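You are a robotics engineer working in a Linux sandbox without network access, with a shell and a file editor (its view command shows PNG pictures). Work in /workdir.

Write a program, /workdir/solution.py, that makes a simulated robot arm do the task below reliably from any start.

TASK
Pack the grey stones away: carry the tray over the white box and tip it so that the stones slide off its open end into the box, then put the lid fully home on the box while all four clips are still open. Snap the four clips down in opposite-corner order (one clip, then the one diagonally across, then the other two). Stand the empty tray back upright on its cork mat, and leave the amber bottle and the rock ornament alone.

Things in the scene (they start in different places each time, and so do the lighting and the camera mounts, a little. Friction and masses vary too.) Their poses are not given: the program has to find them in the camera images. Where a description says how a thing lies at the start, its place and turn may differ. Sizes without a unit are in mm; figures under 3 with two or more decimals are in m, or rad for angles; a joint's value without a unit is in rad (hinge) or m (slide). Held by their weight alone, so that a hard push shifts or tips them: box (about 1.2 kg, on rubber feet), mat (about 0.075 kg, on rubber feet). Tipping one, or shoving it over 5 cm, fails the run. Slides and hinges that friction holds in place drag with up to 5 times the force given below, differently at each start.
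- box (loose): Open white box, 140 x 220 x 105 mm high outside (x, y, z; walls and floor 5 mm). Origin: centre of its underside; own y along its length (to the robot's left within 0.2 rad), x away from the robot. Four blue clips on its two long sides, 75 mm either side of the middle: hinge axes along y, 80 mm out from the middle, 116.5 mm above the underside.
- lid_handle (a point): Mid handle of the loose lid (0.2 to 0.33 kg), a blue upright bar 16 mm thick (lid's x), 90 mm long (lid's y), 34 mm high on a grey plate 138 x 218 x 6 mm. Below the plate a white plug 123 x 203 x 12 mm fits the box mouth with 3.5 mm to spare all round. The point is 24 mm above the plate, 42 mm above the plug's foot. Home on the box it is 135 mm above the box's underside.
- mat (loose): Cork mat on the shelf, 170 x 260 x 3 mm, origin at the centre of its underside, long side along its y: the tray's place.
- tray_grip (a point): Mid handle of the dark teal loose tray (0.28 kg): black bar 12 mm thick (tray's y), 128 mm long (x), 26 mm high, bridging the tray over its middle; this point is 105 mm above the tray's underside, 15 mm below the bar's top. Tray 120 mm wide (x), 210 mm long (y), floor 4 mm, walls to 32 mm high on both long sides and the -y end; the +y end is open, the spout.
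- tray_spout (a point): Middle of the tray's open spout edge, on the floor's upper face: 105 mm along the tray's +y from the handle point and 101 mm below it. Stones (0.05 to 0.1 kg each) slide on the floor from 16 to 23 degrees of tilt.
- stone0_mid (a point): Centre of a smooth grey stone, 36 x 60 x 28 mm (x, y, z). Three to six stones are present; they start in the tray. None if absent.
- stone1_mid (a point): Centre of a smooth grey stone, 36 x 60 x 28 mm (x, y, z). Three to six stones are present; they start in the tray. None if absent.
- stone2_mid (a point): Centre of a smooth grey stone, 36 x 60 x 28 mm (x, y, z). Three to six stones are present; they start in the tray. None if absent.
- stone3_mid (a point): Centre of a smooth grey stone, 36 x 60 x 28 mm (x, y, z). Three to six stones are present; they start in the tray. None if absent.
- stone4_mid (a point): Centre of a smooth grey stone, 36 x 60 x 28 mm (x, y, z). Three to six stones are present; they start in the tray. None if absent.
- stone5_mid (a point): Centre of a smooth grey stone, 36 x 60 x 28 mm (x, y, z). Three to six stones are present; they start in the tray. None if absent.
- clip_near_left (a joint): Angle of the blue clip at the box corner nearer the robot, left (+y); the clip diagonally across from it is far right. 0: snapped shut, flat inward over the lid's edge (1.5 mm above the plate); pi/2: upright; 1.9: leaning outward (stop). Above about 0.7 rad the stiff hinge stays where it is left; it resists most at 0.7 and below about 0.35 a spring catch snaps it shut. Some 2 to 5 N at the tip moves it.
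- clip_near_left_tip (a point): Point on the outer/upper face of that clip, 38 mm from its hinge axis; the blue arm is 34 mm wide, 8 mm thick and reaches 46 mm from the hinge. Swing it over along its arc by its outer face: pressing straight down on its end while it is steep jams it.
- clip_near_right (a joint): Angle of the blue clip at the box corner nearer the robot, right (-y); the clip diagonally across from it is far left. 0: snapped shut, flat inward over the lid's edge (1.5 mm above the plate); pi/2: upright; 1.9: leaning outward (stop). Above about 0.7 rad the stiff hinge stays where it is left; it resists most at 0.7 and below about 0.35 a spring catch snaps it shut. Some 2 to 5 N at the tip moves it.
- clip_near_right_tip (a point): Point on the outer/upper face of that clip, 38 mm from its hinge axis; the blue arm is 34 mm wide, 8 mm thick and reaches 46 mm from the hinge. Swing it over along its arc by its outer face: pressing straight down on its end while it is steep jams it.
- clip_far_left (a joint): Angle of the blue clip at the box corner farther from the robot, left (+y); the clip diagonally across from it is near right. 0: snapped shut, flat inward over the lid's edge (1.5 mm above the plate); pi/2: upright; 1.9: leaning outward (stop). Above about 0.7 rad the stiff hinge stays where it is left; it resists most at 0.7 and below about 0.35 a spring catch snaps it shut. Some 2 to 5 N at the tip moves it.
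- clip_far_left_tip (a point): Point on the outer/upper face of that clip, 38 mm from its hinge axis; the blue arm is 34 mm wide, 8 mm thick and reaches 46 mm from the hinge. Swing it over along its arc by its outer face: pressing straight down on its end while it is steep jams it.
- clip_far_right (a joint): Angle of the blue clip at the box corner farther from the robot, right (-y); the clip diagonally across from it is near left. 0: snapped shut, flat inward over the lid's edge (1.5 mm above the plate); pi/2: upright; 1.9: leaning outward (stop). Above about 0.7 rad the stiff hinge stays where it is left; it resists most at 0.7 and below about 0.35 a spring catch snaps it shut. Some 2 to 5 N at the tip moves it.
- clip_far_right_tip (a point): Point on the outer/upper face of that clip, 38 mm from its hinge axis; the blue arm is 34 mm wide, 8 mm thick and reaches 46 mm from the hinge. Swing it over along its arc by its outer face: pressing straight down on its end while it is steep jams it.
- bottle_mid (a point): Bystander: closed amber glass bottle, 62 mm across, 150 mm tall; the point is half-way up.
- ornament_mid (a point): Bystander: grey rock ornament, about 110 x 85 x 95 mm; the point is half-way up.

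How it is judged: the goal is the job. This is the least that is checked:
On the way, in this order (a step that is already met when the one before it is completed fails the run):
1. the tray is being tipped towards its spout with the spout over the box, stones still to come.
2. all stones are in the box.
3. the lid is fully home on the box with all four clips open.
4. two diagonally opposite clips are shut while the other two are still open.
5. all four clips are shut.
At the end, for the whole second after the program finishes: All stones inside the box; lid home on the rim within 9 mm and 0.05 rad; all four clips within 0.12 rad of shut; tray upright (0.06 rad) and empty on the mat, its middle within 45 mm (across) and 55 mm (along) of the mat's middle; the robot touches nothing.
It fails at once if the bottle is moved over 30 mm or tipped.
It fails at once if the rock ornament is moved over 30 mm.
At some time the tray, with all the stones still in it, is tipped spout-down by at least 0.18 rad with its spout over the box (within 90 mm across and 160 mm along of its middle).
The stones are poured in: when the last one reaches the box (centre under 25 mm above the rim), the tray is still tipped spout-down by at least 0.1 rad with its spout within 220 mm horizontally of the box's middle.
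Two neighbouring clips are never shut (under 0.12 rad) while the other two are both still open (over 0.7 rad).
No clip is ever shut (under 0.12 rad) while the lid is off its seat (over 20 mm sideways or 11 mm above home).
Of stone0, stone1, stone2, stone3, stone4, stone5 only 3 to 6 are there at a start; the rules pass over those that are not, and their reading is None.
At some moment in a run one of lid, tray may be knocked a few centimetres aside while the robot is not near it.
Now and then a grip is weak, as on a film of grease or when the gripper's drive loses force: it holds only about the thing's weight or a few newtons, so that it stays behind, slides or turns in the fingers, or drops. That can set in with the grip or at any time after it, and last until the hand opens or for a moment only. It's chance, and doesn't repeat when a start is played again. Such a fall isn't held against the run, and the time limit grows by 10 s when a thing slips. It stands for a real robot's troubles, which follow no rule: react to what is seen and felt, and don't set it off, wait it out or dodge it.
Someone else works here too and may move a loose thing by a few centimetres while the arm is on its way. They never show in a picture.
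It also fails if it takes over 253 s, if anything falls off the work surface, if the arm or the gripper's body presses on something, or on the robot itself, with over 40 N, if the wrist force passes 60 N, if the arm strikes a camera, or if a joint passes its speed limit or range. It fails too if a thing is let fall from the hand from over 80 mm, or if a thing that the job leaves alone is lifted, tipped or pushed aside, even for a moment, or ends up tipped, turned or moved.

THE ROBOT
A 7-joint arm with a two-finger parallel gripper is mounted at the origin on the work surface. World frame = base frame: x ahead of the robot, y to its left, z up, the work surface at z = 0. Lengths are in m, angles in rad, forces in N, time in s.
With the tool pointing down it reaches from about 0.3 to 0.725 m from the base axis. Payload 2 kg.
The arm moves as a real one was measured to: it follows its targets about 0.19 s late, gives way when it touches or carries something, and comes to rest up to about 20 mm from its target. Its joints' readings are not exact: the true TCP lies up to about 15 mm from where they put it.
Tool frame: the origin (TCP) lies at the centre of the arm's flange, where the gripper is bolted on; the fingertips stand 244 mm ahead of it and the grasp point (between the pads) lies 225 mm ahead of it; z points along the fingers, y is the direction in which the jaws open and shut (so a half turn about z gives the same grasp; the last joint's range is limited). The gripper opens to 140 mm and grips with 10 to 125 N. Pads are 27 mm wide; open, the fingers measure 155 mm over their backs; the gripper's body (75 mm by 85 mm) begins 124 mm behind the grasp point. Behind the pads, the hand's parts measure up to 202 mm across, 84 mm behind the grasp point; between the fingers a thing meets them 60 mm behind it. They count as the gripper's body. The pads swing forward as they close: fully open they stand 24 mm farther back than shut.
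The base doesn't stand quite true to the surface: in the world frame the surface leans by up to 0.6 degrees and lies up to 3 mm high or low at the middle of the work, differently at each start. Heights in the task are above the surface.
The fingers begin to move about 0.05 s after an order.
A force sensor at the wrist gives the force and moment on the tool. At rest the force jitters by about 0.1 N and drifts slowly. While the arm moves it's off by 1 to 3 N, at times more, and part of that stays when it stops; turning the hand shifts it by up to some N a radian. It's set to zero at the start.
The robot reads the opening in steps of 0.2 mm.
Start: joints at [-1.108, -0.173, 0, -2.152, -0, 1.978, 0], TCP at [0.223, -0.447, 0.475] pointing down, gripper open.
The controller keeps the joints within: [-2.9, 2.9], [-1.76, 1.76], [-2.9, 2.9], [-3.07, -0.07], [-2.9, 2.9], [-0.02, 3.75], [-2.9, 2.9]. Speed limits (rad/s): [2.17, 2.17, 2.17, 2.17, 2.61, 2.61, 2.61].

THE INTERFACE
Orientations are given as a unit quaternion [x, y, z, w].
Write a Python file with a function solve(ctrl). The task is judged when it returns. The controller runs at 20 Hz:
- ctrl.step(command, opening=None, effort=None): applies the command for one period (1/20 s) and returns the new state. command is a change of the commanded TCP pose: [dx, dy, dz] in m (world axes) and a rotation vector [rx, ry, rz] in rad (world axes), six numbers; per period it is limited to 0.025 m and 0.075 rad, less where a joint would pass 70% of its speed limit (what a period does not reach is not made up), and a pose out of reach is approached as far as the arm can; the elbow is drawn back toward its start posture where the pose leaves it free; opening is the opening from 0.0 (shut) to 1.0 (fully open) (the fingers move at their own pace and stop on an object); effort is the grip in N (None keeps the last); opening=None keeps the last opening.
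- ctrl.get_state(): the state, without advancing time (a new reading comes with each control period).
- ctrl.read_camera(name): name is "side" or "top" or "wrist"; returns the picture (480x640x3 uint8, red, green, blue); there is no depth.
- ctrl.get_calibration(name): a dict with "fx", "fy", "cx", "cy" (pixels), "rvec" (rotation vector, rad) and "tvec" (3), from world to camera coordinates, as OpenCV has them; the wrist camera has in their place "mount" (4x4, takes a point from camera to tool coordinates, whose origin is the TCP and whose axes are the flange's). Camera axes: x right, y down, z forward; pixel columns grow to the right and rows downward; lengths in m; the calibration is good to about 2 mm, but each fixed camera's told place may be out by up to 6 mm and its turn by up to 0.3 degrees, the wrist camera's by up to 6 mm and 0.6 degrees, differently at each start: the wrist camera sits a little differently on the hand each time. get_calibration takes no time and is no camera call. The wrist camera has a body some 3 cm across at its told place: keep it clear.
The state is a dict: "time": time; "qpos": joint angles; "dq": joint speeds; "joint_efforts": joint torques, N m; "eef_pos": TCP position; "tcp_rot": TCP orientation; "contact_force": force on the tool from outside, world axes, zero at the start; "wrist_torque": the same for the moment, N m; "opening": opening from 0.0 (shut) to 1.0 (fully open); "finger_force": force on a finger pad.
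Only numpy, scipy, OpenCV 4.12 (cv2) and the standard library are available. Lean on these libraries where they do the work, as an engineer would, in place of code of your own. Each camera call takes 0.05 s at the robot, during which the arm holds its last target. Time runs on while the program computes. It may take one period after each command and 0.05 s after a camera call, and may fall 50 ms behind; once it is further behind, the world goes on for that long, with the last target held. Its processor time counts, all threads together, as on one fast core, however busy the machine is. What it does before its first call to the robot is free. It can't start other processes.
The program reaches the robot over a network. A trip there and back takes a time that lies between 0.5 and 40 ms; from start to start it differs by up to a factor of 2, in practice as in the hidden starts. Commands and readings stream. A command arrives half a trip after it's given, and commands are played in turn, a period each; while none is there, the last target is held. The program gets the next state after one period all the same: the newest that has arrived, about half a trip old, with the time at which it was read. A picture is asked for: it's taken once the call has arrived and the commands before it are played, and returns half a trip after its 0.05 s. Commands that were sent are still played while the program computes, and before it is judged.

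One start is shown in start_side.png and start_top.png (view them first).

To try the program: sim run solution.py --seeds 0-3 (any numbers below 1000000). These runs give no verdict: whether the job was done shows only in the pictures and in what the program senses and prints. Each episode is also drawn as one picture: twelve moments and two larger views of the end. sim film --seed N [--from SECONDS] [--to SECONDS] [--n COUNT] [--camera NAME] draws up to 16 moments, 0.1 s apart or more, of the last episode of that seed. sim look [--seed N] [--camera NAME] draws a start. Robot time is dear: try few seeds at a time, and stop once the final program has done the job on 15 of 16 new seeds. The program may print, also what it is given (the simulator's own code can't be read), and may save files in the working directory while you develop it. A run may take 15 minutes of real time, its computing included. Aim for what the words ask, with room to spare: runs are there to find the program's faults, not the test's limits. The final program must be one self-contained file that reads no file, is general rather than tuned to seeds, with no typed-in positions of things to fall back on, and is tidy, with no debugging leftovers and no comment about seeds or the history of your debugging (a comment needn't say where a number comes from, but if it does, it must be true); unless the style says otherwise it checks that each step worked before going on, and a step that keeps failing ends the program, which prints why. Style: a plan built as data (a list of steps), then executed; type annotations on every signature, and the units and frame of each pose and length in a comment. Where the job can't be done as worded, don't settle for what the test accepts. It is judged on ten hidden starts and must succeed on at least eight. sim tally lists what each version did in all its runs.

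```bash
cd /workdir; ls -la; sim --help; sim run --help; sim film --help; sim look --help; nproc; python3 -c "import numpy, scipy, cv2; print(numpy.__version__, scipy.__version__, cv2.__version__)"
```

View /workdir/start_side.png

View /workdir/start_top.png

```text
total 744
drwxr-xr-x  3 agent agent   4096 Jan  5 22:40 .
drwxr-xr-x 23 root  root    4096 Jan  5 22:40 ..
drwxr-xr-x  2 agent agent   4096 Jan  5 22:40 pics
-rw-r--r--  1 agent agent 371355 Jan  1  1970 start_side.png
-rw-r--r--  1 agent agent 375069 Jan  1  1970 start_top.png
usage: sim [-h] {run,look,film,tally} ...

positional arguments:
  {run,look,film,tally}

options:
  -h, --help            show this help message and exit
usage: sim run [-h] [--seeds SEEDS] [--film] program

positional arguments:
  program

options:
  -h, --help     show this help message and exit
  --seeds SEEDS
  --film
usage: sim film [-h] [--seed SEED] [--from START] [--to STOP] [--n N]
                [--camera CAMERA]

options:
  -h, --help       show this help message and exit
  --seed SEED
  --from START
  --to STOP
  --n N
  --camera CAMERA
usage: sim look [-h] [--seed SEED] [--camera CAMERA]

options:
  -h, --help       show this help message and exit
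  --seed SEED
  --camera CAMERA
4
2.3.5 1.16.1 4.12.0
```

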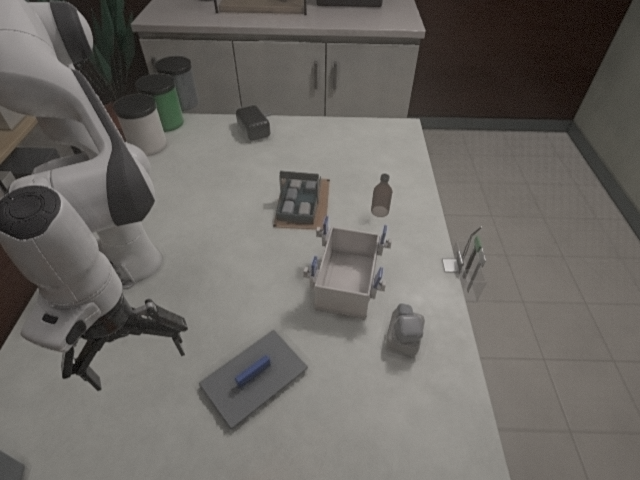

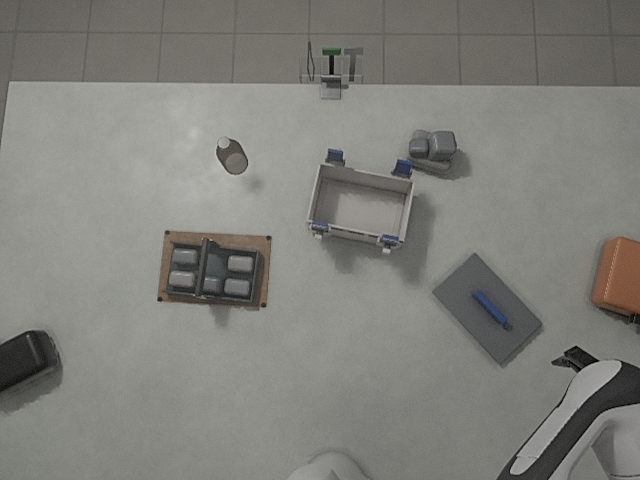

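```bash
cd /workdir; for s in 0 1 2 3 4 5 6 7; do sim look --seed $s --camera top; done; sim look --seed 1; sim look --seed 1 --camera wrist; ls pics; sim tally
```

```text
picture: /workdir/pics/look_1.png
picture: /workdir/pics/look_2.png
picture: /workdir/pics/look_3.png
picture: /workdir/pics/look_4.png
picture: /workdir/pics/look_5.png
picture: /workdir/pics/look_6.png
picture: /workdir/pics/look_7.png
picture: /workdir/pics/look_8.png
picture: /workdir/pics/look_9.png
picture: /workdir/pics/look_10.png
look_1.png
look_10.png
look_2.png
look_3.png
look_4.png
look_5.png
look_6.png
look_7.png
look_8.png
look_9.png
no runs yet
```

```bash
cd /workdir; python3 -c "
import cv2,numpy as np
im=[cv2.imread(f'pics/look_{i}.png') for i in range(1,11)]
print([i.shape for i in im])
cv2.imwrite('m.png',np.vstack([np.hstack(im[0:3]),np.hstack(im[3:6]),np.hstack([im[6],im[7],im[9]])]))"
```

View /workdir/m.png

View /workdir/pics/look_9.png

```text
[(480, 640, 3), (480, 640, 3), (480, 640, 3), (480, 640, 3), (480, 640, 3), (480, 640, 3), (480, 640, 3), (480, 640, 3), (480, 640, 3), (480, 640, 3)]
```

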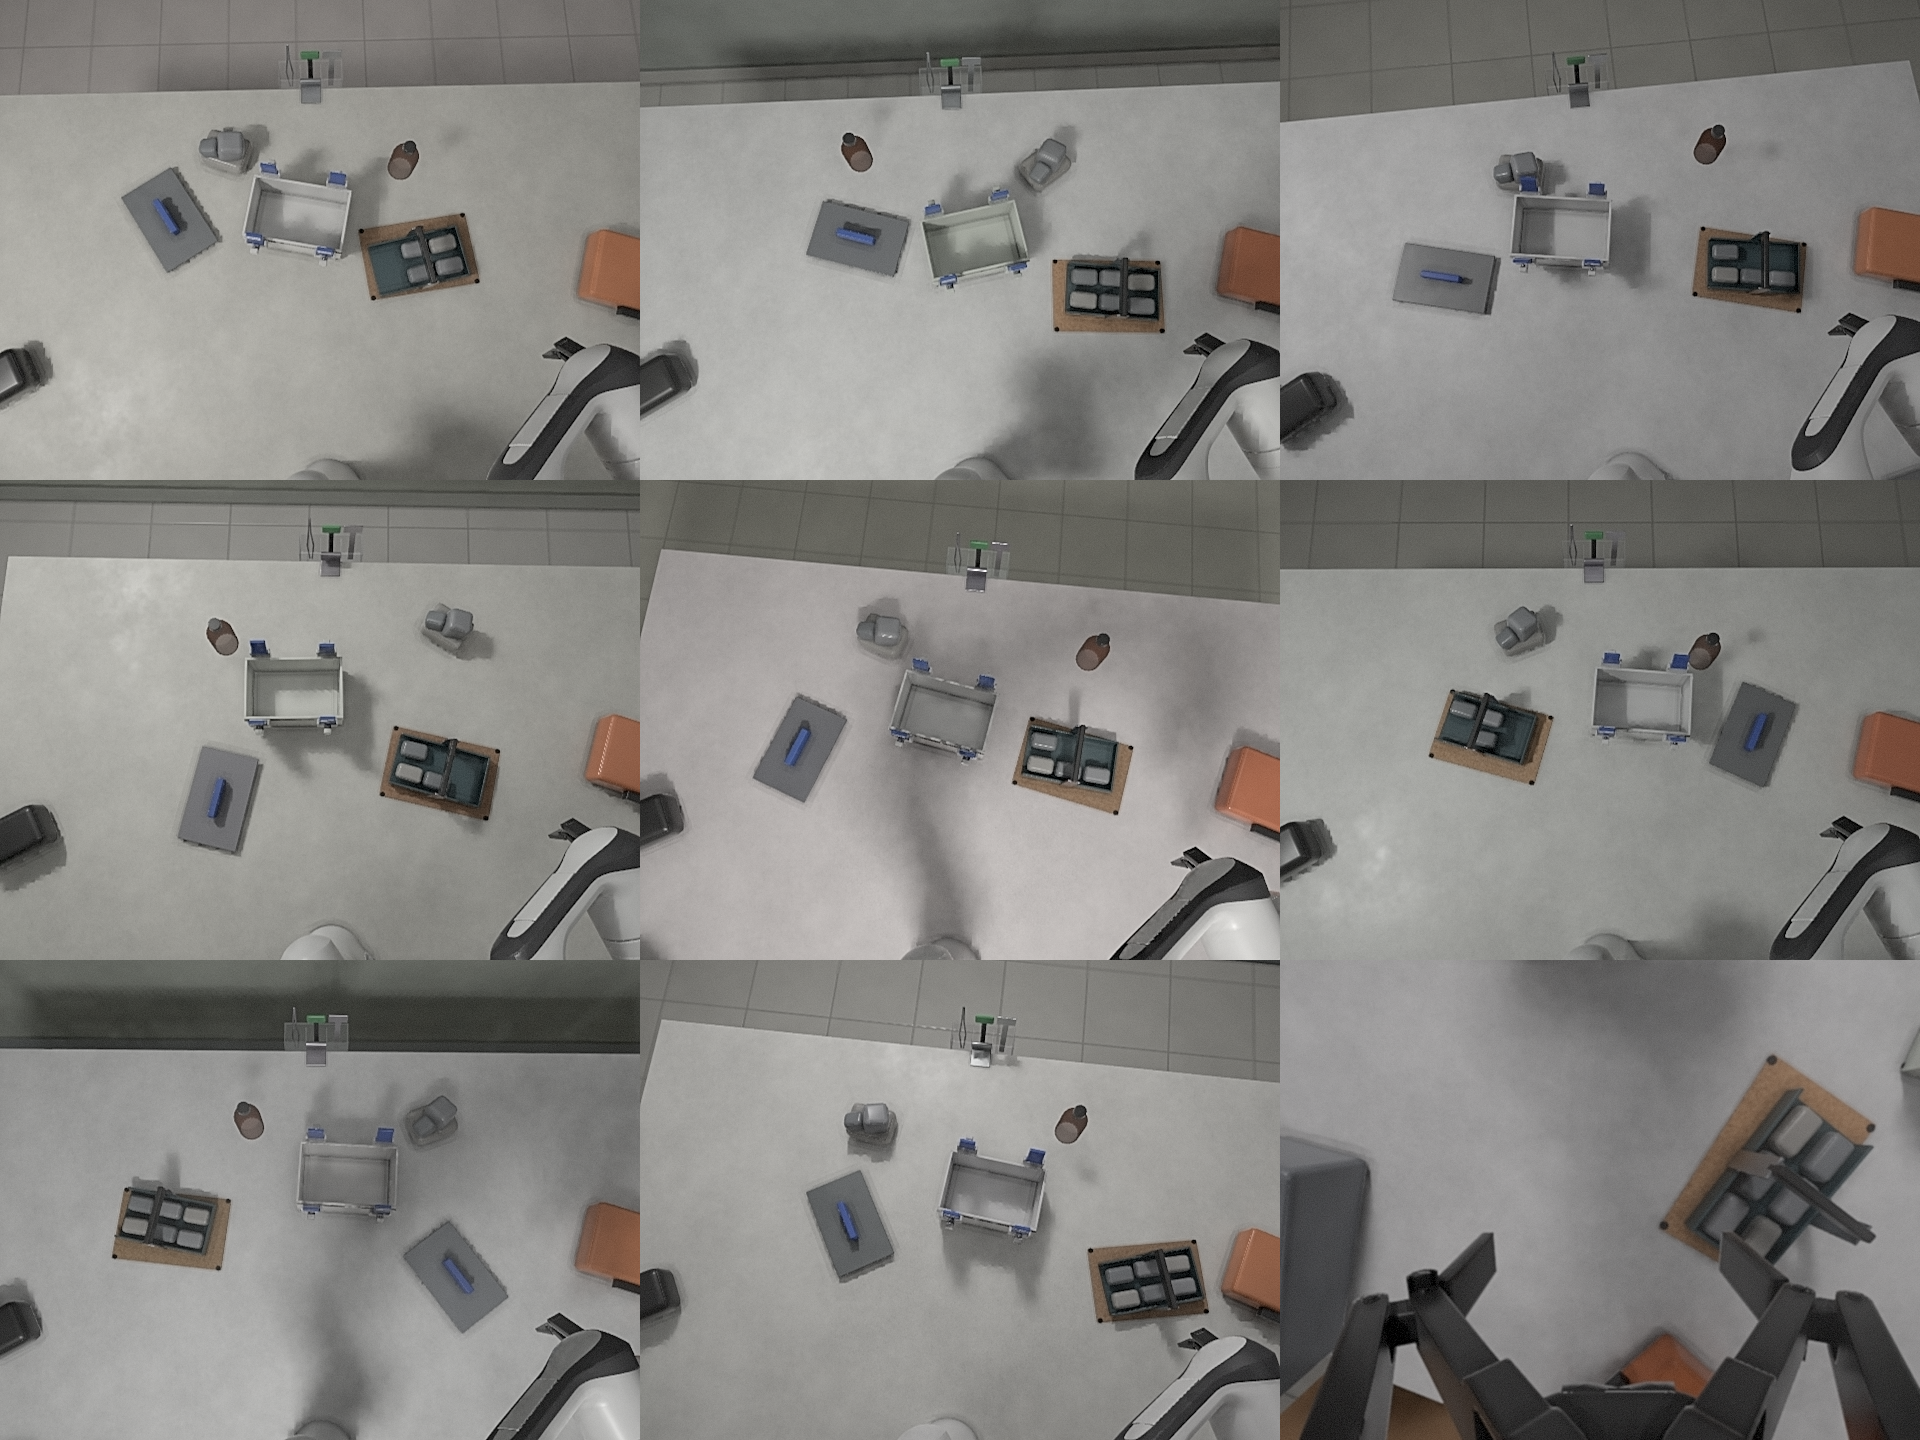

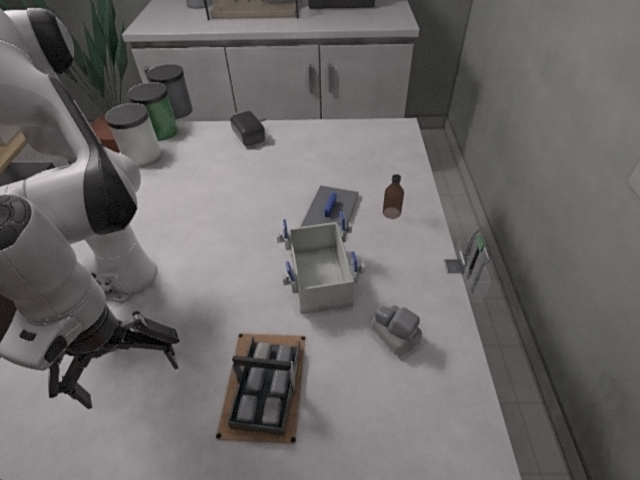

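```bash
cd /workdir; mkdir -p data; cat > probe0.py <<'E'
import numpy as np, cv2, pickle, time, os
def solve(ctrl):
    d={'cal':{n:ctrl.get_calibration(n) for n in ('side','top','wrist')},'state':ctrl.get_state()}
    d['img']={n:ctrl.read_camera(n) for n in ('side','top','wrist')}
    d['img2']={n:ctrl.read_camera(n) for n in ('top',)}
    k='%d'%(abs(d['cal']['top']['tvec'][0])*1e7)
    pickle.dump(d,open(f'data/start_{k}.pkl','wb'))
    print(k); print(d['cal']); print(d['state'])
E
time sim run probe0.py --seeds 0-1; ls data pics; sim tally
```

```text
seed 0: ran (1.52 s)
  peaks (forces smoothed over 0.04 s; joint_speed as a share of its limit): {'wrist_N': 0.05, 'joint_speed': 0.0}
  printed:
    214526
    {'side': {'fx': 421.5331661076928, 'fy': 421.5331661076928, 'cx': 323.39094107047526, 'cy': 239.8986296472232, 'rvec': array([ 2.36022463,  0.03162331, -0.00519841]), 'tvec': array([-0.55974159,  0.07531962,  1.2201653 ])}, 'top': {'fx': 527.8752385876115, 'fy': 527.8752385876115, 'cx': 319.72901068894936, 'cy': 232.05385528164092, 'rvec': array([ 2.08401888, -2.14094901,  0.2090524 ]), 'tvec': array([0.02145267, 0.56981357, 1.1437684 ])}, 'wrist': {'fx': 339.811895691901, 'fy': 339.811895691901, 'cx': 319.6405281869159, 'cy': 239.41317453589022, 'mount': array([[ 5.76857785e-04,  9.71783750e-01,  2.35872868e-01,
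            -7.80135179e-02],
           [-9.99999243e-01,  3.04122552e-04,  1.19265940e-03,
             7.23805495e-03],
           [ 1.08727276e-03, -2.35873378e-01,  9.71783190e-01,
             2.06331511e-02],
           [ 0.00000000e+00,  0.00000000e+00,  0.00000000e+00,
             1.00000000e+00]])}}
    {'time': 0.0, 'qpos': array([-1.10800778e+00, -1.70597608e-01,  1.46600763e-05, -2.15259781e+00,
           -2.24736664e-07,  1.97839830e+00,  1.43711046e-05]), 'dq': array([-3.63730992e-03, -1.92946787e-03, -2.79128580e-03, -8.31900486e-05,
            1.27466802e-03,  5.61489748e-03,  9.21829223e-04]), 'joint_efforts': array([ -0.08191653, -26.10162178,  -0.25222084,  24.22331045,
             0.6471318 ,   2.64318512,  -0.02713707]), 'eef_pos': array([ 0.22333422, -0.44761243,  0.47326962]), 'tcp_rot': array([ 0.85042358, -0.52609552, -0.00153229, -0.00094631]), 'contact_force': array([0., 0., 0.]), 'wrist_torque': array([-0.00152784, -0.00098826, -0.00229811]), 'finger_force': 0.0, 'opening': 0.9999428571428571}
seed 1: ran (1.52 s)
  peaks (forces smoothed over 0.04 s; joint_speed as a share of its limit): {'wrist_N': 0.08, 'joint_speed': 0.0}
  printed:
    452516
    {'side': {'fx': 421.5331661076928, 'fy': 421.5331661076928, 'cx': 323.39094107047526, 'cy': 239.8986296472232, 'rvec': array([ 2.3781784 , -0.01460031, -0.03336951]), 'tvec': array([-0.55501216,  0.1028377 ,  1.22335629])}, 'top': {'fx': 527.8752385876115, 'fy': 527.8752385876115, 'cx': 319.72901068894936, 'cy': 232.05385528164092, 'rvec': array([ 2.06848523, -2.1565976 ,  0.20977527]), 'tvec': array([0.04525166, 0.56563351, 1.16508006])}, 'wrist': {'fx': 339.811895691901, 'fy': 339.811895691901, 'cx': 319.6405281869159, 'cy': 239.41317453589022, 'mount': array([[ 5.76857785e-04,  9.71783750e-01,  2.35872868e-01,
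            -7.80140000e-02],
           [-9.99999243e-01,  3.04122552e-04,  1.19265940e-03,
             7.24161323e-03],
           [ 1.08727276e-03, -2.35873378e-01,  9.71783190e-01,
             2.06422882e-02],
           [ 0.00000000e+00,  0.00000000e+00,  0.00000000e+00,
             1.00000000e+00]])}}
    {'time': 0.0, 'qpos': array([-1.10799840e+00, -1.70593594e-01,  1.72148968e-06, -2.15260822e+00,
            2.46327983e-06,  1.97842254e+00, -3.78018769e-06]), 'dq': array([-3.06638258e-03, -4.27198792e-05,  4.46291518e-03,  3.70282950e-03,
            2.47624665e-03,  2.13027453e-03,  1.49080012e-03]), 'joint_efforts': array([  0.18238337, -26.13190737,   0.06089171,  24.23833435,
             0.6760858 ,   2.64655259,  -0.02828617]), 'eef_pos': array([ 0.22333313, -0.44761435,  0.47326482]), 'tcp_rot': array([ 0.85042719, -0.5260897 , -0.00152689, -0.00094572]), 'contact_force': array([0., 0., 0.]), 'wrist_torque': array([ 0.0022678 , -0.00518863,  0.00153511]), 'finger_force': 0.0, 'opening': 0.9999428571428571}
2 run
data:
start_214526.pkl
start_452516.pkl

pics:
look_1.png
look_10.png
look_2.png
look_3.png
look_4.png
look_5.png
look_6.png
look_7.png
look_8.png
look_9.png
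version 1, probe0.py: 2 runs, on seeds 0-1; peak wrist force 0 N, highest fall 0 mm, largest shift of a thing to be left alone 0 mm
The program as it stands hasn't run.

real	0m2.388s
user	0m0.018s
sys	0m0.007s
```

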